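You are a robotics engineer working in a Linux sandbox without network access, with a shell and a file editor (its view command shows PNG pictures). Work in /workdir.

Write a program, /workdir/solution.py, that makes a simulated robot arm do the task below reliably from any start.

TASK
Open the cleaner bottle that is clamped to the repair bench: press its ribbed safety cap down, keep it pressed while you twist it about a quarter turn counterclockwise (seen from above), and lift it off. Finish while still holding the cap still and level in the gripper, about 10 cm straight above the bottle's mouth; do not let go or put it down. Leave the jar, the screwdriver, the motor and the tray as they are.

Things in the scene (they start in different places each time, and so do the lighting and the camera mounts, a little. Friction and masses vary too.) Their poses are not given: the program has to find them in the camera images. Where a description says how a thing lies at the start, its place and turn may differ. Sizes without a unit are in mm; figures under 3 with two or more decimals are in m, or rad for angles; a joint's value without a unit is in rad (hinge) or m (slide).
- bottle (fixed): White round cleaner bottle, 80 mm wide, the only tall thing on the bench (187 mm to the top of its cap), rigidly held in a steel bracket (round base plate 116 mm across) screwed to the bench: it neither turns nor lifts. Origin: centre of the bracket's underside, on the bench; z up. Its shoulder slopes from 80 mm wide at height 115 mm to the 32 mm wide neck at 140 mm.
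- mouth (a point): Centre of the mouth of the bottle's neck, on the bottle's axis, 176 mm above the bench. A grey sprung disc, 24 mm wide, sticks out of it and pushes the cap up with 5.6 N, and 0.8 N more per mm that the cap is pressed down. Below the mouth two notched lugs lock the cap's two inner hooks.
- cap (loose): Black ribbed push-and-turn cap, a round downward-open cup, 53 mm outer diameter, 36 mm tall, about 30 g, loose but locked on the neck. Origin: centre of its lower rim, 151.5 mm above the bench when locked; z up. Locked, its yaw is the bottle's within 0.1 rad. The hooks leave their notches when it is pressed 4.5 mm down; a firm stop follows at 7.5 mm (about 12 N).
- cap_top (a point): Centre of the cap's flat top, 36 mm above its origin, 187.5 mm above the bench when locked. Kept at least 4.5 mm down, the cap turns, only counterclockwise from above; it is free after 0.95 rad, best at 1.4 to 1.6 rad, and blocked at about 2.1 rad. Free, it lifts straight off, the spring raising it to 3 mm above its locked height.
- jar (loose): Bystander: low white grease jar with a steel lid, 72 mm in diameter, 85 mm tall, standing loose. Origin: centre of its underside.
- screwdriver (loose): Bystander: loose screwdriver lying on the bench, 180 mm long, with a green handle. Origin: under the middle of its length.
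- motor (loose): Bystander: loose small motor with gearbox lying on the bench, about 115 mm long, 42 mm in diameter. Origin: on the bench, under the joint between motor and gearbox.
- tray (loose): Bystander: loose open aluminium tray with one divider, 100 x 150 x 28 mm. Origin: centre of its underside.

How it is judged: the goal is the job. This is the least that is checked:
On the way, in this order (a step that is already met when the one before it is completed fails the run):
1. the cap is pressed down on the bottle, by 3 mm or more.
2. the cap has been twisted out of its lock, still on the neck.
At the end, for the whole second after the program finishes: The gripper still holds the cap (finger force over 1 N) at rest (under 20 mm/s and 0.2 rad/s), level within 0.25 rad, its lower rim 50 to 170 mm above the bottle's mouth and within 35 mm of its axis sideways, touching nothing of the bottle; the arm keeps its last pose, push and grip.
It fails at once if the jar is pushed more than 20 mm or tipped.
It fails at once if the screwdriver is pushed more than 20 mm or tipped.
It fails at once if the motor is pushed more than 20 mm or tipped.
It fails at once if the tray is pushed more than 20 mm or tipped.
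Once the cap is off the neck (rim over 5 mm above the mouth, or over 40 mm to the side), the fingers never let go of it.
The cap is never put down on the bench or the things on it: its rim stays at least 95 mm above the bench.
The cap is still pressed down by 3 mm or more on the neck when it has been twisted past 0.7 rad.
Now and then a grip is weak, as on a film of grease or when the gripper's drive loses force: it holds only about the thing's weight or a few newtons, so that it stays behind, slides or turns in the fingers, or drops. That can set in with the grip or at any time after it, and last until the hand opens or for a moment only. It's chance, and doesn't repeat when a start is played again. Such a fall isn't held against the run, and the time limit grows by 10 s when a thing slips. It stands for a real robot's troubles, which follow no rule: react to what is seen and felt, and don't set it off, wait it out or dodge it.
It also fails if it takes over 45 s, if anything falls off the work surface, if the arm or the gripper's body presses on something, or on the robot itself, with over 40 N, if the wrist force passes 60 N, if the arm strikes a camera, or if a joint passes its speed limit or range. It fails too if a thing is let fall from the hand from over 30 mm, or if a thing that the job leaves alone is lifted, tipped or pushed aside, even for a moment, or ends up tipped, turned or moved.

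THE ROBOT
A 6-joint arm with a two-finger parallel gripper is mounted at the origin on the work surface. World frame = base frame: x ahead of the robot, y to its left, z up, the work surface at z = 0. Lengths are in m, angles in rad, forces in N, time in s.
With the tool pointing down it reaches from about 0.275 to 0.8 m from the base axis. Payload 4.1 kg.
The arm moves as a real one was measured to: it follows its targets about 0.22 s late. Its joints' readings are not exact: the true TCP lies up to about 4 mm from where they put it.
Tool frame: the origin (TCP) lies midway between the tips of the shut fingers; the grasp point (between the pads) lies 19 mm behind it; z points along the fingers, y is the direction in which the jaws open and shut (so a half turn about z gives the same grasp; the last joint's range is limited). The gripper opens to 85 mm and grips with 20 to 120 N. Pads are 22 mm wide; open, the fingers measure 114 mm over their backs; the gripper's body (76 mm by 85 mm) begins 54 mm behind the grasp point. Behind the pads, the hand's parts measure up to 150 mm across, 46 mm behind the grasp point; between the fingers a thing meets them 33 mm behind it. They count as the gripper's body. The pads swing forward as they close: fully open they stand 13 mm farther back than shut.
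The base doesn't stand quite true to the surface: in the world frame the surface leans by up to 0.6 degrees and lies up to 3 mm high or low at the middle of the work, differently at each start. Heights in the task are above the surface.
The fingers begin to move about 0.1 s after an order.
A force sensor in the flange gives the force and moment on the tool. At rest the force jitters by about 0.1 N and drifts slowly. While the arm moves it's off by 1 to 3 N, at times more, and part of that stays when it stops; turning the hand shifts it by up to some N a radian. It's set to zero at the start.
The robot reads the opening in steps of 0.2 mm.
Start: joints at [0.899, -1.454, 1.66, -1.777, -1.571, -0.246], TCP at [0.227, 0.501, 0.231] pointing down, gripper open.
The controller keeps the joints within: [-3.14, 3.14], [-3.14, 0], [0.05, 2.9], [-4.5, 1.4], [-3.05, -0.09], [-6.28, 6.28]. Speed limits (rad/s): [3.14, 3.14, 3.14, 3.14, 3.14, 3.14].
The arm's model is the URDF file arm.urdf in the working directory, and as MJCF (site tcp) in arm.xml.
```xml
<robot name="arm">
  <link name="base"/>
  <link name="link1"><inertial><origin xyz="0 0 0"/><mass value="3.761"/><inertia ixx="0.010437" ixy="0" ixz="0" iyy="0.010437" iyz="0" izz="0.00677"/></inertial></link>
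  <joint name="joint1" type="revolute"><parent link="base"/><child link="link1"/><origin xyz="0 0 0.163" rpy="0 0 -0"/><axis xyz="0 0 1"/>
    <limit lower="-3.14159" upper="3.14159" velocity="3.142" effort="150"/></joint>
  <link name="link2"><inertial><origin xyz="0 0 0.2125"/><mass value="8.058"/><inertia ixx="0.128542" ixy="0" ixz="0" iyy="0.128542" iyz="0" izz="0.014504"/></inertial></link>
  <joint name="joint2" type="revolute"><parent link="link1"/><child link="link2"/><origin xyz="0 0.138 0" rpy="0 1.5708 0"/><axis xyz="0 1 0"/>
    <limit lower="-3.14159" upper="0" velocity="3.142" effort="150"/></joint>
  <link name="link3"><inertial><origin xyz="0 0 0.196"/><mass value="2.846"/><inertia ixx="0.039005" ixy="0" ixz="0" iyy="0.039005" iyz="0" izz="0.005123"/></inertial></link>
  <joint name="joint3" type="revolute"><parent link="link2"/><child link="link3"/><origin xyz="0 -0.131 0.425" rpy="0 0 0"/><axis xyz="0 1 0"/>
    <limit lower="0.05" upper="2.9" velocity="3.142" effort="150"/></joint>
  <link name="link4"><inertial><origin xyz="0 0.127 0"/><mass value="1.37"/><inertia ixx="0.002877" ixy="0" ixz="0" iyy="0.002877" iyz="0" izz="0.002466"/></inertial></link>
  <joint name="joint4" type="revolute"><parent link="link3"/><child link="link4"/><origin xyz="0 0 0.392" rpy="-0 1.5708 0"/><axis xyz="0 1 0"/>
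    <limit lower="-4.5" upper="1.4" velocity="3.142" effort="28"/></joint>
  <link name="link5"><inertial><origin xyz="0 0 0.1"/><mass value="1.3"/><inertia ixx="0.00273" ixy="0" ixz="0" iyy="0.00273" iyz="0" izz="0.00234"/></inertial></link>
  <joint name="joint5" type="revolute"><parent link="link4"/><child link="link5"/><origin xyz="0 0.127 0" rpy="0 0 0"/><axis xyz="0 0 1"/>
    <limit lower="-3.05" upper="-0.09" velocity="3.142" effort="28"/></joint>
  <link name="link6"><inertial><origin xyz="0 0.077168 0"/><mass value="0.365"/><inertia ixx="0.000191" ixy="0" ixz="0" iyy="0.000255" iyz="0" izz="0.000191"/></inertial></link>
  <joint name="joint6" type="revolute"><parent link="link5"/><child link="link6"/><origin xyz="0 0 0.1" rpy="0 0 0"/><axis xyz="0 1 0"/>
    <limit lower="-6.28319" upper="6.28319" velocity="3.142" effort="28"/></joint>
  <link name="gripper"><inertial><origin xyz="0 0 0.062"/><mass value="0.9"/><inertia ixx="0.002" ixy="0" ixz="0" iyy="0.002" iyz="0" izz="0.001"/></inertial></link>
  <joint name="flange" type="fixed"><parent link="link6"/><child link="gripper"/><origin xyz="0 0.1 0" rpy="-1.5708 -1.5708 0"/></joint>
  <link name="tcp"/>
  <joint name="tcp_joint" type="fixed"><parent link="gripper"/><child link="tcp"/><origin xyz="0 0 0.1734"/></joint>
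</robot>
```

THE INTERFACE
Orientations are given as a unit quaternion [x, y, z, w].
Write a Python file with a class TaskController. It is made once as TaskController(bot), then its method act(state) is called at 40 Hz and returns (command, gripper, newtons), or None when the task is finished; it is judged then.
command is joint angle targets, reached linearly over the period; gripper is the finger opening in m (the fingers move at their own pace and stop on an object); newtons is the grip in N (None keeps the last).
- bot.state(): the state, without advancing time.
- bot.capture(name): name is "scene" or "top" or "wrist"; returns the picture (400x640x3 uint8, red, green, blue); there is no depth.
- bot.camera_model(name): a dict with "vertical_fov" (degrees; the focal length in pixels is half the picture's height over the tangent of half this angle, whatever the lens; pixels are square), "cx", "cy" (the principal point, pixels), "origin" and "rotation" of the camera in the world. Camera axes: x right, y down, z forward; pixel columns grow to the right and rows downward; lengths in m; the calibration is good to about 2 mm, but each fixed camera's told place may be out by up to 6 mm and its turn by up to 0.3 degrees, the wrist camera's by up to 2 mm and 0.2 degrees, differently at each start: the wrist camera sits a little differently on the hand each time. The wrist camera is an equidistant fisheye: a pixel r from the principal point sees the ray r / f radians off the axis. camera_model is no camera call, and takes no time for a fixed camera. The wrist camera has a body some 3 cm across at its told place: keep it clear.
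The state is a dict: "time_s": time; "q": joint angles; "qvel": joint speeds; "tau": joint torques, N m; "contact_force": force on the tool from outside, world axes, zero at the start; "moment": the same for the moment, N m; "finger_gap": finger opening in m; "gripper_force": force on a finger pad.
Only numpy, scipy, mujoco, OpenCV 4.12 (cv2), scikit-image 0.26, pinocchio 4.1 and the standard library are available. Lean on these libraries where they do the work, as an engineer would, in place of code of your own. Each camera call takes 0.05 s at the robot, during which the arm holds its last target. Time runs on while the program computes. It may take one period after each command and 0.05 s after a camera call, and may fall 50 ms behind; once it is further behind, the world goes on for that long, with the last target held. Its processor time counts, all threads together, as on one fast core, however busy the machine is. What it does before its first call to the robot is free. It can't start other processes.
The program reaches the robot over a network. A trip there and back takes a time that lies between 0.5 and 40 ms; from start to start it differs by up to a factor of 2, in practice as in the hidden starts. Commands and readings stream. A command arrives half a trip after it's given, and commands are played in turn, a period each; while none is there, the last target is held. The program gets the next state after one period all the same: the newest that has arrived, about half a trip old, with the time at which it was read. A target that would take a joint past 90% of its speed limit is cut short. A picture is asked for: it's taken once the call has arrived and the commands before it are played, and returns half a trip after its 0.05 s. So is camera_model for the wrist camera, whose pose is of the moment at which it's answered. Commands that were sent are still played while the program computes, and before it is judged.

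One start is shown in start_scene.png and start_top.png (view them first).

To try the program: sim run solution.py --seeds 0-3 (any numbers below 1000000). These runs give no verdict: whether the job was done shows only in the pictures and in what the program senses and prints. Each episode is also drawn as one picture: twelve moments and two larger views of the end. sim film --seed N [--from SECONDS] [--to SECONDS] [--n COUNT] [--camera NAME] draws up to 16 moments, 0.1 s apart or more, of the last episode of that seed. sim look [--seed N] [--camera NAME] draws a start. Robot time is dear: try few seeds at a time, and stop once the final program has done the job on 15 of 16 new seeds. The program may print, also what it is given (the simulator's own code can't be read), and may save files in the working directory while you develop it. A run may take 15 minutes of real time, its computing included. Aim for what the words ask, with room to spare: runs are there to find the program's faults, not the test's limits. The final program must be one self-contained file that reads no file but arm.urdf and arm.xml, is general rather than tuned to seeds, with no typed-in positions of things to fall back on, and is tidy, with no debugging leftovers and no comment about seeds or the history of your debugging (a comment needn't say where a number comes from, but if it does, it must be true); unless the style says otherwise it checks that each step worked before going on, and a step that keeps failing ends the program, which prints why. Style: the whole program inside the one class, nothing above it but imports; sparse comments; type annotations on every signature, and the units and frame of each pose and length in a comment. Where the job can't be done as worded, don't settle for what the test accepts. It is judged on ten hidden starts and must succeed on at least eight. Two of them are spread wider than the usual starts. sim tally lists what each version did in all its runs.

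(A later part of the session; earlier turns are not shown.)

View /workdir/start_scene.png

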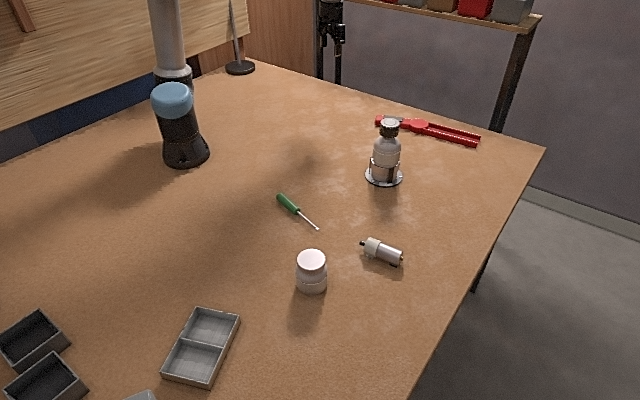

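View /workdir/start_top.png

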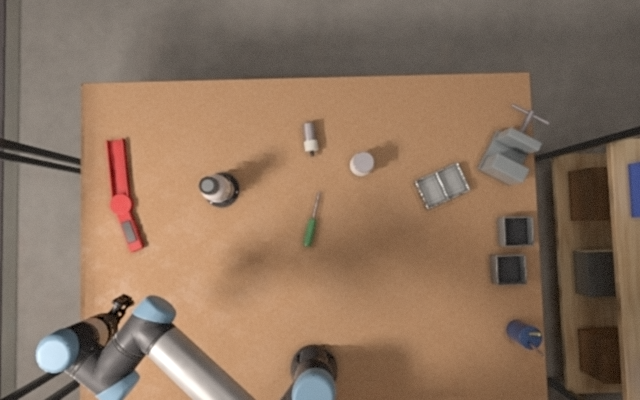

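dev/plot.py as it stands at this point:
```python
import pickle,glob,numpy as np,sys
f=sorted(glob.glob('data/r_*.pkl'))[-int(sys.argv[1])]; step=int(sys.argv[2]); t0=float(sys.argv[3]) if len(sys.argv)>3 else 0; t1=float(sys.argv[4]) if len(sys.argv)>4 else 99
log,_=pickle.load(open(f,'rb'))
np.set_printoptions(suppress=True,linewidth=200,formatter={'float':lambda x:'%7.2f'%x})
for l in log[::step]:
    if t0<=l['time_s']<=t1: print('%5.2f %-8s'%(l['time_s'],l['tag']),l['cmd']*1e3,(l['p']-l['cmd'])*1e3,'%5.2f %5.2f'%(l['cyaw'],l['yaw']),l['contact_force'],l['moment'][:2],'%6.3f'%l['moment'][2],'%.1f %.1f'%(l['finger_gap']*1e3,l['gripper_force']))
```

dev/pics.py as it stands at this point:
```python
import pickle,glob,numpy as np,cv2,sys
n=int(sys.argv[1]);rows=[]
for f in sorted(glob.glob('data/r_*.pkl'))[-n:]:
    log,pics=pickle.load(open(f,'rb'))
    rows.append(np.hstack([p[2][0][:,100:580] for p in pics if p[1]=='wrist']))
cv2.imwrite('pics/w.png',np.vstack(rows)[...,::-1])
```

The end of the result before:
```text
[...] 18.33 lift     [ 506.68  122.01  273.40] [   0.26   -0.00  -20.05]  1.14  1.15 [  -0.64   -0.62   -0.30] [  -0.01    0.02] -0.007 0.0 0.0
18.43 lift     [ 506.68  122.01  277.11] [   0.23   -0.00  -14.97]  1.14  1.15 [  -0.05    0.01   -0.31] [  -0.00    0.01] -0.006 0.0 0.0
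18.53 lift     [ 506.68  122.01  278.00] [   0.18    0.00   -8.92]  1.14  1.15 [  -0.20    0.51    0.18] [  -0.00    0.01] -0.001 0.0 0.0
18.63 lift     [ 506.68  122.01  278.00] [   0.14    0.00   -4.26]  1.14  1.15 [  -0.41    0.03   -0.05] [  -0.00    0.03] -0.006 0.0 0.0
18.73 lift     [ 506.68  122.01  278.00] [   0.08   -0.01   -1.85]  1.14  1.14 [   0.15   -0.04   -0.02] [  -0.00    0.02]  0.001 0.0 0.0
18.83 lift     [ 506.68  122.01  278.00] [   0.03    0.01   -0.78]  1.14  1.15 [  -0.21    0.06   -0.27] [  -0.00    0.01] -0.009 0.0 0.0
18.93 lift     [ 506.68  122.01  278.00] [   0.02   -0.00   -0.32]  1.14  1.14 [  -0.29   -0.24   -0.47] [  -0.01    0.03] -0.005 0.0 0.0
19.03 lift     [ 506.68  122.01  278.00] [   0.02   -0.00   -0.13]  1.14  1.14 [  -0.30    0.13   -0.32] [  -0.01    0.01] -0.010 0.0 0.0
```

```bash
cd /workdir; sim run dev/probe2.py --seeds 6; python3 dev/plot.py 1 4 6.9; python3 dev/pics.py 2
```

View /workdir/pics/w.png

```text
seed 6: ran (19.52 s, 0.05 s of it while the program computed)
  peaks (forces smoothed over 0.04 s; joint_speed as a share of its limit): {'wrist_N': 30.38, 'joint_speed': 0.61}
  printed:
    [0.50811565 0.11819346 0.01774735] [0.50298816 0.12029389 0.01776271] [0.50667924 0.12199567]
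seed 6 drawn, picture: /workdir/pics/film_29_6.png
1 run
 6.92 grip     [ 506.68  122.00  153.00] [  -0.00   -0.00    0.02] -0.36 -0.36 [   1.48   -4.43    0.37] [  -0.15   -0.04]  0.159 85.0 0.0
 7.02 grip     [ 506.68  122.00  153.00] [   0.00    0.00    0.01] -0.36 -0.36 [   1.50   -4.30    0.30] [  -0.15   -0.03]  0.169 73.9 0.0
 7.12 grip     [ 506.68  122.00  153.00] [   0.00    0.00    0.00] -0.36 -0.36 [   1.65   -3.99    0.21] [  -0.14   -0.03]  0.164 59.9 0.0
 7.22 grip     [ 506.68  122.00  153.00] [   0.10   -0.01    0.20] -0.36 -0.36 [   0.76   -4.37    2.95] [  -0.20    0.19]  0.162 52.8 23.5
 7.32 grip     [ 506.68  122.00  153.00] [   0.10   -0.01    0.19] -0.36 -0.36 [   0.82   -4.36    2.97] [  -0.20    0.12]  0.159 52.8 23.5
 7.42 grip     [ 506.68  122.00  153.00] [   0.10   -0.01    0.19] -0.36 -0.36 [   1.14   -4.34    2.97] [  -0.20    0.13]  0.170 52.8 23.5
 7.52 grip     [ 506.68  122.00  153.00] [   0.10   -0.01    0.19] -0.36 -0.36 [   1.22   -4.47    3.08] [  -0.20    0.11]  0.159 52.8 23.5
 7.62 grip     [ 506.68  122.00  153.00] [   0.10   -0.01    0.19] -0.36 -0.36 [   0.99   -4.54    3.08] [  -0.19    0.12]  0.159 52.8 23.5
 7.72 grip     [ 506.68  122.00  153.00] [   0.10   -0.01    0.19] -0.36 -0.36 [   1.19   -4.55    3.17] [  -0.20    0.12]  0.153 52.8 23.5
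 7.82 grip     [ 506.68  122.00  153.00] [   0.10   -0.01    0.19] -0.36 -0.36 [   1.17   -4.48    3.00] [  -0.21    0.12]  0.166 52.8 23.5
 7.92 grip     [ 506.68  122.00  153.00] [   0.18   -0.01    0.35] -0.36 -0.35 [   0.27   -4.51    5.41] [  -0.18    0.29]  0.171 52.0 61.4
 8.02 grip     [ 506.68  122.00  153.00] [   0.18   -0.01    0.35] -0.36 -0.35 [   0.53   -4.36    5.22] [  -0.17    0.24]  0.164 52.0 61.5
 8.12 grip     [ 506.68  122.00  153.00] [   0.18   -0.01    0.35] -0.36 -0.35 [   0.55   -4.50    5.09] [  -0.19    0.24]  0.165 52.0 61.5
 8.22 grip     [ 506.68  122.00  153.00] [   0.18   -0.01    0.35] -0.36 -0.35 [   0.47   -4.42    5.43] [  -0.17    0.25]  0.167 52.0 61.5
 8.32 grip     [ 506.68  122.00  153.00] [   0.18   -0.01    0.36] -0.36 -0.35 [   0.66   -4.30    5.45] [  -0.18    0.23]  0.158 52.0 61.5
 8.48 press    [ 506.68  122.00  152.80] [   0.18   -0.01    0.56] -0.36 -0.35 [   0.70   -4.47    5.47] [  -0.18    0.23]  0.163 52.0 61.5
 8.58 press    [ 506.68  122.00  152.40] [   0.18   -0.01    0.94] -0.36 -0.35 [   0.45   -4.36    5.67] [  -0.18    0.30]  0.169 52.0 61.5
 8.68 press    [ 506.68  122.00  152.00] [   0.18   -0.01    1.18] -0.36 -0.35 [   0.30   -4.27    5.86] [  -0.18    0.31]  0.173 52.0 61.5
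 8.78 press    [ 506.68  122.00  151.60] [   0.18   -0.01    1.30] -0.36 -0.35 [   0.23   -4.34    6.05] [  -0.18    0.34]  0.163 52.0 61.5
 8.88 press    [ 506.68  122.00  151.20] [   0.19   -0.00    1.36] -0.36 -0.35 [   0.03   -4.35    6.21] [  -0.19    0.36]  0.173 52.0 61.5
 8.98 press    [ 506.68  122.00  150.80] [   0.20   -0.00    1.40] -0.36 -0.35 [   0.09   -4.15    6.70] [  -0.18    0.36]  0.156 52.0 61.5
 9.08 press    [ 506.68  122.00  150.40] [   0.22   -0.01    1.44] -0.36 -0.35 [   0.36   -4.21    6.99] [  -0.18    0.37]  0.165 52.0 61.5
 9.18 press    [ 506.68  122.00  150.00] [   0.23   -0.00    1.46] -0.36 -0.35 [   0.16   -4.55    7.05] [  -0.18    0.40]  0.168 52.0 61.5
 9.28 press    [ 506.68  122.00  149.60] [   0.23   -0.00    1.48] -0.36 -0.35 [  -0.17   -4.64    7.23] [  -0.19    0.45]  0.186 52.0 61.5
 9.38 press    [ 506.68  122.00  149.20] [   0.24   -0.00    1.50] -0.36 -0.35 [   0.10   -4.83    7.45] [  -0.19    0.45]  0.182 52.0 61.6
 9.48 press    [ 506.68  122.00  148.80] [   0.24    0.00    1.52] -0.36 -0.35 [   0.12   -4.70    7.69] [  -0.20    0.48]  0.177 52.0 61.6
 9.58 press    [ 506.68  122.00  148.40] [   0.26   -0.00    1.54] -0.36 -0.35 [   0.10   -4.69    8.37] [  -0.20    0.48]  0.187 52.0 61.6
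 9.68 press    [ 506.68  122.00  148.00] [   0.27    0.00    1.57] -0.36 -0.35 [   0.01   -4.48    8.80] [  -0.18    0.47]  0.171 52.0 61.6
 9.78 press    [ 506.68  122.00  147.60] [   0.28    0.00    1.59] -0.36 -0.35 [  -0.22   -4.61    8.91] [  -0.20    0.53]  0.174 52.0 61.6
 9.88 press    [ 506.68  122.00  147.20] [   0.28    0.00    1.60] -0.36 -0.35 [  -0.42   -4.63    9.24] [  -0.19    0.58]  0.165 52.0 61.7
 9.98 press    [ 506.68  122.00  146.80] [   0.30    0.00    1.63] -0.36 -0.35 [  -0.57   -4.40    9.30] [  -0.18    0.58]  0.166 52.0 61.7
10.08 press    [ 506.68  122.00  146.40] [   0.30    0.00    1.64] -0.36 -0.35 [  -0.76   -4.10   10.07] [  -0.18    0.64]  0.162 52.0 61.7
10.18 press    [ 506.68  122.00  146.00] [   0.30   -0.00    1.66] -0.36 -0.35 [  -0.97   -4.17   10.37] [  -0.19    0.68]  0.168 52.0 61.7
10.28 press    [ 506.68  122.00  145.60] [   0.31    0.00    1.68] -0.36 -0.35 [  -0.99   -4.43   10.67] [  -0.19    0.68]  0.165 52.0 61.8
10.38 press    [ 506.68  122.00  145.20] [   0.32    0.00    1.70] -0.36 -0.35 [  -1.46   -4.45   10.78] [  -0.19    0.75]  0.169 52.0 61.8
10.48 press    [ 506.68  122.00  144.80] [   0.33    0.00    1.72] -0.36 -0.35 [  -1.34   -4.17   11.35] [  -0.19    0.77]  0.171 52.0 61.8
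10.58 press    [ 506.68  122.00  144.40] [   0.33    0.00    1.74] -0.36 -0.35 [  -1.25   -4.37   11.70] [  -0.20    0.75]  0.178 52.0 61.9
10.68 press    [ 506.68  122.00  144.00] [   0.35    0.00    1.76] -0.36 -0.35 [  -2.41   -4.38   14.33] [  -0.23    1.01]  0.163 52.0 62.2
10.78 hold     [ 506.68  122.00  143.70] [   0.48   -0.01    1.98] -0.36 -0.35 [  -4.40   -4.42   19.62] [  -0.26    1.55]  0.177 52.0 62.6
10.88 hold     [ 506.68  122.00  143.70] [   0.59   -0.00    1.91] -0.36 -0.35 [  -6.44   -4.46   24.50] [  -0.30    2.10]  0.193 52.0 63.0
10.98 hold     [ 506.68  122.00  143.70] [   0.64   -0.00    1.88] -0.36 -0.35 [  -8.33   -4.65   27.44] [  -0.35    2.52]  0.203 52.0 63.2
11.08 hold     [ 506.68  122.00  143.70] [   0.66    0.00    1.86] -0.36 -0.35 [  -8.50   -4.76   28.66] [  -0.36    2.64]  0.194 52.0 63.3
11.18 hold     [ 506.68  122.00  143.70] [   0.67   -0.00    1.86] -0.36 -0.35 [  -8.89   -4.86   28.88] [  -0.36    2.70]  0.198 52.0 63.4
11.28 hold     [ 506.68  122.00  143.70] [   0.67   -0.00    1.85] -0.36 -0.35 [  -9.00   -4.78   29.18] [  -0.36    2.71]  0.202 52.0 63.4
11.45 twist    [ 506.68  122.00  143.70] [   0.68    0.00    1.85] -0.35 -0.35 [  -8.95   -5.07   29.15] [  -0.37    2.73]  0.212 52.0 63.4
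11.55 twist    [ 506.68  122.00  143.70] [   0.68    0.01    1.85] -0.33 -0.35 [  -8.94   -4.84   29.43] [  -0.37    2.74]  0.191 52.0 63.5
11.65 twist    [ 506.68  122.00  143.70] [   0.77    0.01    1.86] -0.29 -0.35 [  -6.19   -4.56   27.52] [  -0.26    2.08]  0.184 52.0 63.4
11.75 twist    [ 506.68  122.00  143.70] [   0.93    0.04    1.87] -0.23 -0.33 [  -2.38   -3.70   25.74] [  -0.12    1.23]  0.133 52.0 63.2
11.85 twist    [ 506.68  122.00  143.70] [   1.12    0.05    1.88] -0.16 -0.30 [   0.95   -3.21   23.84] [  -0.03    0.47]  0.105 52.0 63.1
11.95 twist    [ 506.68  122.00  143.70] [   1.19    0.04    1.88] -0.08 -0.25 [   1.14   -3.51   23.17] [  -0.02    0.31]  0.102 52.0 63.1
12.05 twist    [ 506.68  122.00  143.70] [   1.21    0.04    1.88]  0.02 -0.19 [   1.10   -2.93   23.36] [  -0.01    0.27]  0.094 52.0 63.1
12.15 twist    [ 506.68  122.00  143.70] [   1.22    0.03    1.87]  0.12 -0.11 [   1.65   -2.64   23.26] [   0.00    0.22]  0.077 52.0 63.1
12.25 twist    [ 506.68  122.00  143.70] [   1.22    0.03    1.87]  0.23 -0.02 [   1.76   -2.94   23.12] [  -0.00    0.21]  0.078 52.0 63.1
12.35 twist    [ 506.68  122.00  143.70] [   1.22    0.03    1.87]  0.34  0.08 [   2.08   -2.79   23.81] [   0.03    0.22]  0.069 52.0 63.1
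12.45 twist    [ 506.68  122.00  143.70] [   1.23    0.04    1.88]  0.45  0.18 [   1.59   -1.53   23.20] [   0.07    0.21]  0.056 52.0 63.1
12.55 twist    [ 506.68  122.00  143.70] [   1.23    0.05    1.88]  0.56  0.29 [   1.61   -1.17   23.50] [   0.12    0.24]  0.042 52.0 63.1
12.65 twist    [ 506.68  122.00  143.70] [   1.20    0.07    1.87]  0.67  0.40 [   0.84   -0.84   23.78] [   0.20    0.33]  0.020 52.0 63.1
12.75 twist    [ 506.68  122.00  143.70] [   1.22    0.07    1.88]  0.77  0.51 [   0.69   -0.61   23.27] [   0.18    0.23]  0.022 52.0 63.1
12.85 twist    [ 506.68  122.00  143.70] [   1.23    0.08    1.89]  0.87  0.62 [   0.17    0.12   23.31] [   0.25    0.28] -0.017 52.0 63.1
12.95 twist    [ 506.68  122.00  143.70] [   1.20    0.12    1.89]  0.95  0.72 [   0.40    0.42   24.06] [   0.31    0.39] -0.014 52.0 63.2
13.05 twist    [ 506.68  122.00  143.70] [   1.22    0.09    1.90]  1.02  0.82 [   1.20    0.33   22.83] [   0.25    0.29] -0.029 52.0 63.1
13.15 twist    [ 506.68  122.00  143.70] [   1.19    0.12    1.90]  1.08  0.90 [  -0.46    1.85   24.37] [   0.37    0.62] -0.036 52.0 63.2
13.25 twist    [ 506.68  122.00  143.70] [   1.13    0.15    1.90]  1.12  0.98 [  -1.82    1.25   24.24] [   0.38    0.75] -0.046 52.0 63.2
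13.35 twist    [ 506.68  122.00  143.70] [   1.14    0.15    1.90]  1.14  1.04 [  -1.68    1.13   24.47] [   0.35    0.69] -0.053 52.0 63.2
13.45 twist    [ 506.68  122.00  143.70] [   1.17    0.13    1.90]  1.14  1.09 [  -1.26    1.25   23.98] [   0.33    0.57] -0.045 52.0 63.2
13.55 twist    [ 506.68  122.00  143.70] [   1.19    0.11    1.91]  1.14  1.12 [  -1.19    1.15   23.99] [   0.28    0.47] -0.054 52.0 63.1
13.65 twist    [ 506.68  122.00  143.70] [   1.20    0.10    1.91]  1.14  1.13 [  -0.83    1.02   24.07] [   0.28    0.44] -0.053 52.0 63.1
13.75 twist    [ 506.68  122.00  143.70] [   1.21    0.10    1.91]  1.14  1.14 [  -0.60    1.10   24.21] [   0.28    0.42] -0.064 52.0 63.1
13.85 twist    [ 506.68  122.00  143.70] [   1.22    0.09    1.91]  1.14  1.14 [  -0.89    1.20   24.06] [   0.28    0.42] -0.064 52.0 63.2
13.95 twist    [ 506.68  122.00  143.70] [   1.22    0.10    1.91]  1.14  1.14 [  -1.03    1.14   24.03] [   0.27    0.42] -0.059 52.0 63.2
14.12 rise     [ 506.68  122.00  143.77] [   1.22    0.09    1.84]  1.14  1.14 [  -0.71    1.17   24.00] [   0.27    0.42] -0.058 52.0 63.2
14.22 rise     [ 506.68  122.00  144.05] [   1.21    0.10    1.57]  1.14  1.15 [  -0.57    1.15   23.63] [   0.28    0.38] -0.062 52.0 63.2
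14.32 rise     [ 506.68  122.00  144.52] [   1.20    0.09    1.11]  1.14  1.15 [   0.36    1.40   21.72] [   0.29    0.10] -0.054 52.0 63.0
14.43 rise     [ 506.68  122.00  145.18] [   1.18    0.10    0.52]  1.14  1.15 [   2.34    1.37   17.58] [   0.32   -0.47] -0.043 52.0 62.6
14.53 rise     [ 506.68  122.00  145.98] [   1.02    0.07   -0.20]  1.14  1.15 [   2.66    0.86   12.99] [   0.19   -0.58] -0.018 52.0 62.2
14.62 rise     [ 506.68  122.00  146.91] [   0.82    0.03   -0.86]  1.14  1.15 [   2.30    0.61   11.02] [   0.11   -0.56] -0.018 52.0 62.0
14.72 rise     [ 506.68  122.00  147.94] [   0.79    0.02   -1.24]  1.14  1.14 [   2.39    0.52   10.79] [   0.09   -0.53] -0.008 52.0 62.0
14.82 rise     [ 506.68  122.00  149.05] [   0.75    0.01   -1.56]  1.14  1.14 [   2.01    0.27    9.90] [   0.06   -0.48] -0.022 52.0 61.9
14.93 rise     [ 506.68  122.00  150.21] [   0.69   -0.00   -1.82]  1.14  1.14 [   1.92    0.42    9.03] [   0.05   -0.42]  0.002 52.0 61.9
15.03 rise     [ 506.68  122.00  151.40] [   0.63   -0.01   -2.03]  1.14  1.14 [   1.56    0.20    8.33] [   0.03   -0.38] -0.009 52.0 61.8
15.12 rise     [ 506.68  122.00  152.60] [   0.57   -0.02   -2.19]  1.14  1.14 [   1.86    0.52    7.36] [   0.00   -0.34]  0.002 52.0 61.7
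15.22 rise     [ 506.68  122.00  153.78] [   0.50   -0.02   -2.29]  1.14  1.14 [   1.67    0.30    6.45] [  -0.01   -0.29] -0.001 52.0 61.7
15.32 rise     [ 506.68  122.00  154.92] [   0.44   -0.02   -2.32]  1.14  1.14 [   1.15    0.01    5.45] [  -0.02   -0.24] -0.001 52.0 61.6
15.43 rise     [ 506.68  122.00  155.99] [   0.37   -0.02   -2.31]  1.14  1.14 [   1.30    0.31    4.67] [  -0.01   -0.21]  0.007 52.0 61.5
15.53 rise     [ 506.68  122.00  156.97] [   0.32   -0.02   -2.22]  1.14  1.14 [   0.84    0.04    3.84] [  -0.03   -0.18]  0.002 52.0 61.7
15.62 rise     [ 506.68  122.00  157.84] [   0.26   -0.02   -2.07]  1.14  1.14 [   0.53    0.11    3.11] [  -0.02   -0.13]  0.004 52.0 61.8
15.72 rise     [ 506.68  122.00  158.57] [   0.11   -0.01   -1.96]  1.14  1.14 [   0.05    0.49   -0.69] [   0.01    0.01]  0.013 52.0 62.4
15.82 rise     [ 506.68  122.00  159.14] [  -0.01    0.00   -1.81]  1.14  1.15 [   0.12    0.20   -0.77] [   0.01    0.01]  0.009 52.0 62.4
15.93 rise     [ 506.68  122.00  159.52] [  -0.01    0.00   -1.42]  1.14  1.14 [   0.06    0.09   -0.95] [   0.01    0.01]  0.005 52.0 62.5
16.02 rise     [ 506.68  122.00  159.69] [  -0.01    0.00   -0.96]  1.14  1.14 [   0.04    0.09   -0.66] [  -0.00   -0.00]  0.001 52.0 62.5
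16.12 lift     [ 506.68  122.00  160.56] [  -0.01    0.00   -1.37]  1.14  1.14 [  -0.20   -0.01   -0.49] [   0.00    0.02] -0.004 52.0 62.5
16.23 lift     [ 506.68  122.00  164.15] [  -0.03    0.00   -4.59]  1.14  1.14 [  -0.49   -0.08   -0.72] [  -0.01    0.01] -0.006 52.0 62.5
16.32 lift     [ 506.68  122.00  170.17] [  -0.06   -0.00   -9.46]  1.14  1.14 [  -0.21   -0.10   -0.96] [  -0.00    0.02] -0.012 52.0 62.5
16.43 lift     [ 506.68  122.00  178.18] [  -0.07   -0.00  -14.56]  1.14  1.14 [   0.32    0.06   -1.15] [  -0.00    0.01] -0.001 52.0 62.5
16.52 lift     [ 506.68  122.00  187.78] [  -0.04   -0.01  -19.20]  1.14  1.14 [  -0.01    0.02   -0.54] [   0.00    0.01] -0.012 52.0 62.5
16.62 lift     [ 506.68  122.00  198.52] [   0.01   -0.00  -23.03]  1.14  1.14 [   0.32   -0.62   -1.24] [   0.00    0.01]  0.008 52.0 62.5
16.73 lift     [ 506.68  122.00  210.01] [   0.07   -0.00  -25.91]  1.14  1.14 [  -0.15   -0.46   -0.90] [  -0.00    0.02] -0.011 52.0 62.5
16.82 lift     [ 506.68  122.00  221.81] [   0.13   -0.00  -27.78]  1.14  1.15 [  -0.21    0.54   -0.54] [   0.00    0.01] -0.010 52.0 62.5
16.93 lift     [ 506.68  122.00  233.50] [   0.19   -0.00  -28.62]  1.14  1.14 [  -0.06   -0.10    0.02] [  -0.00    0.02] -0.007 52.0 62.5
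17.02 lift     [ 506.68  122.00  244.67] [   0.23   -0.00  -28.42]  1.14  1.14 [  -0.47   -0.85   -0.96] [  -0.01    0.01] -0.002 52.0 62.5
17.12 lift     [ 506.68  122.00  254.89] [   0.26   -0.00  -27.17]  1.14  1.14 [   0.08    0.08   -0.55] [   0.00    0.02] -0.007 52.0 62.5
17.23 lift     [ 506.68  122.00  263.75] [   0.26   -0.00  -24.87]  1.14  1.14 [  -0.80    0.10   -0.45] [   0.00    0.02] -0.005 52.0 62.5
17.32 lift     [ 506.68  122.00  270.81] [   0.25   -0.01  -21.52]  1.14  1.14 [  -0.73    0.51   -0.97] [   0.02    0.03]  0.000 52.0 62.5
17.43 lift     [ 506.68  122.00  275.67] [   0.22   -0.01  -17.12]  1.14  1.14 [  -0.38    0.60   -0.56] [  -0.00   -0.00] -0.007 52.0 62.5
17.52 lift     [ 506.68  122.00  277.90] [   0.18   -0.00  -11.69]  1.14  1.14 [   0.14   -0.10   -0.64] [  -0.00    0.02] -0.005 52.0 62.5
17.62 lift     [ 506.68  122.00  278.00] [   0.14   -0.00   -6.11]  1.14  1.14 [  -0.42    0.40   -0.83] [   0.00    0.03] -0.022 52.0 62.5
17.73 lift     [ 506.68  122.00  278.00] [   0.10   -0.00   -2.77]  1.14  1.14 [  -0.05    0.12   -0.49] [  -0.00    0.02] -0.011 52.0 62.5
17.82 lift     [ 506.68  122.00  278.00] [   0.04   -0.00   -1.20]  1.14  1.14 [  -0.03    0.01   -0.64] [   0.00    0.03]  0.002 52.0 62.5
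17.93 lift     [ 506.68  122.00  278.00] [   0.01    0.00   -0.52]  1.14  1.14 [  -0.12   -0.19   -0.43] [  -0.00    0.00] -0.002 52.0 62.5
18.02 lift     [ 506.68  122.00  278.00] [   0.01   -0.00   -0.22]  1.14  1.14 [  -0.17    0.09   -0.85] [   0.01    0.02] -0.003 52.0 62.5
18.12 lift     [ 506.68  122.00  278.00] [  -0.01    0.00   -0.11]  1.14  1.14 [  -0.13    0.17   -0.78] [   0.01    0.02] -0.007 52.0 62.5
```

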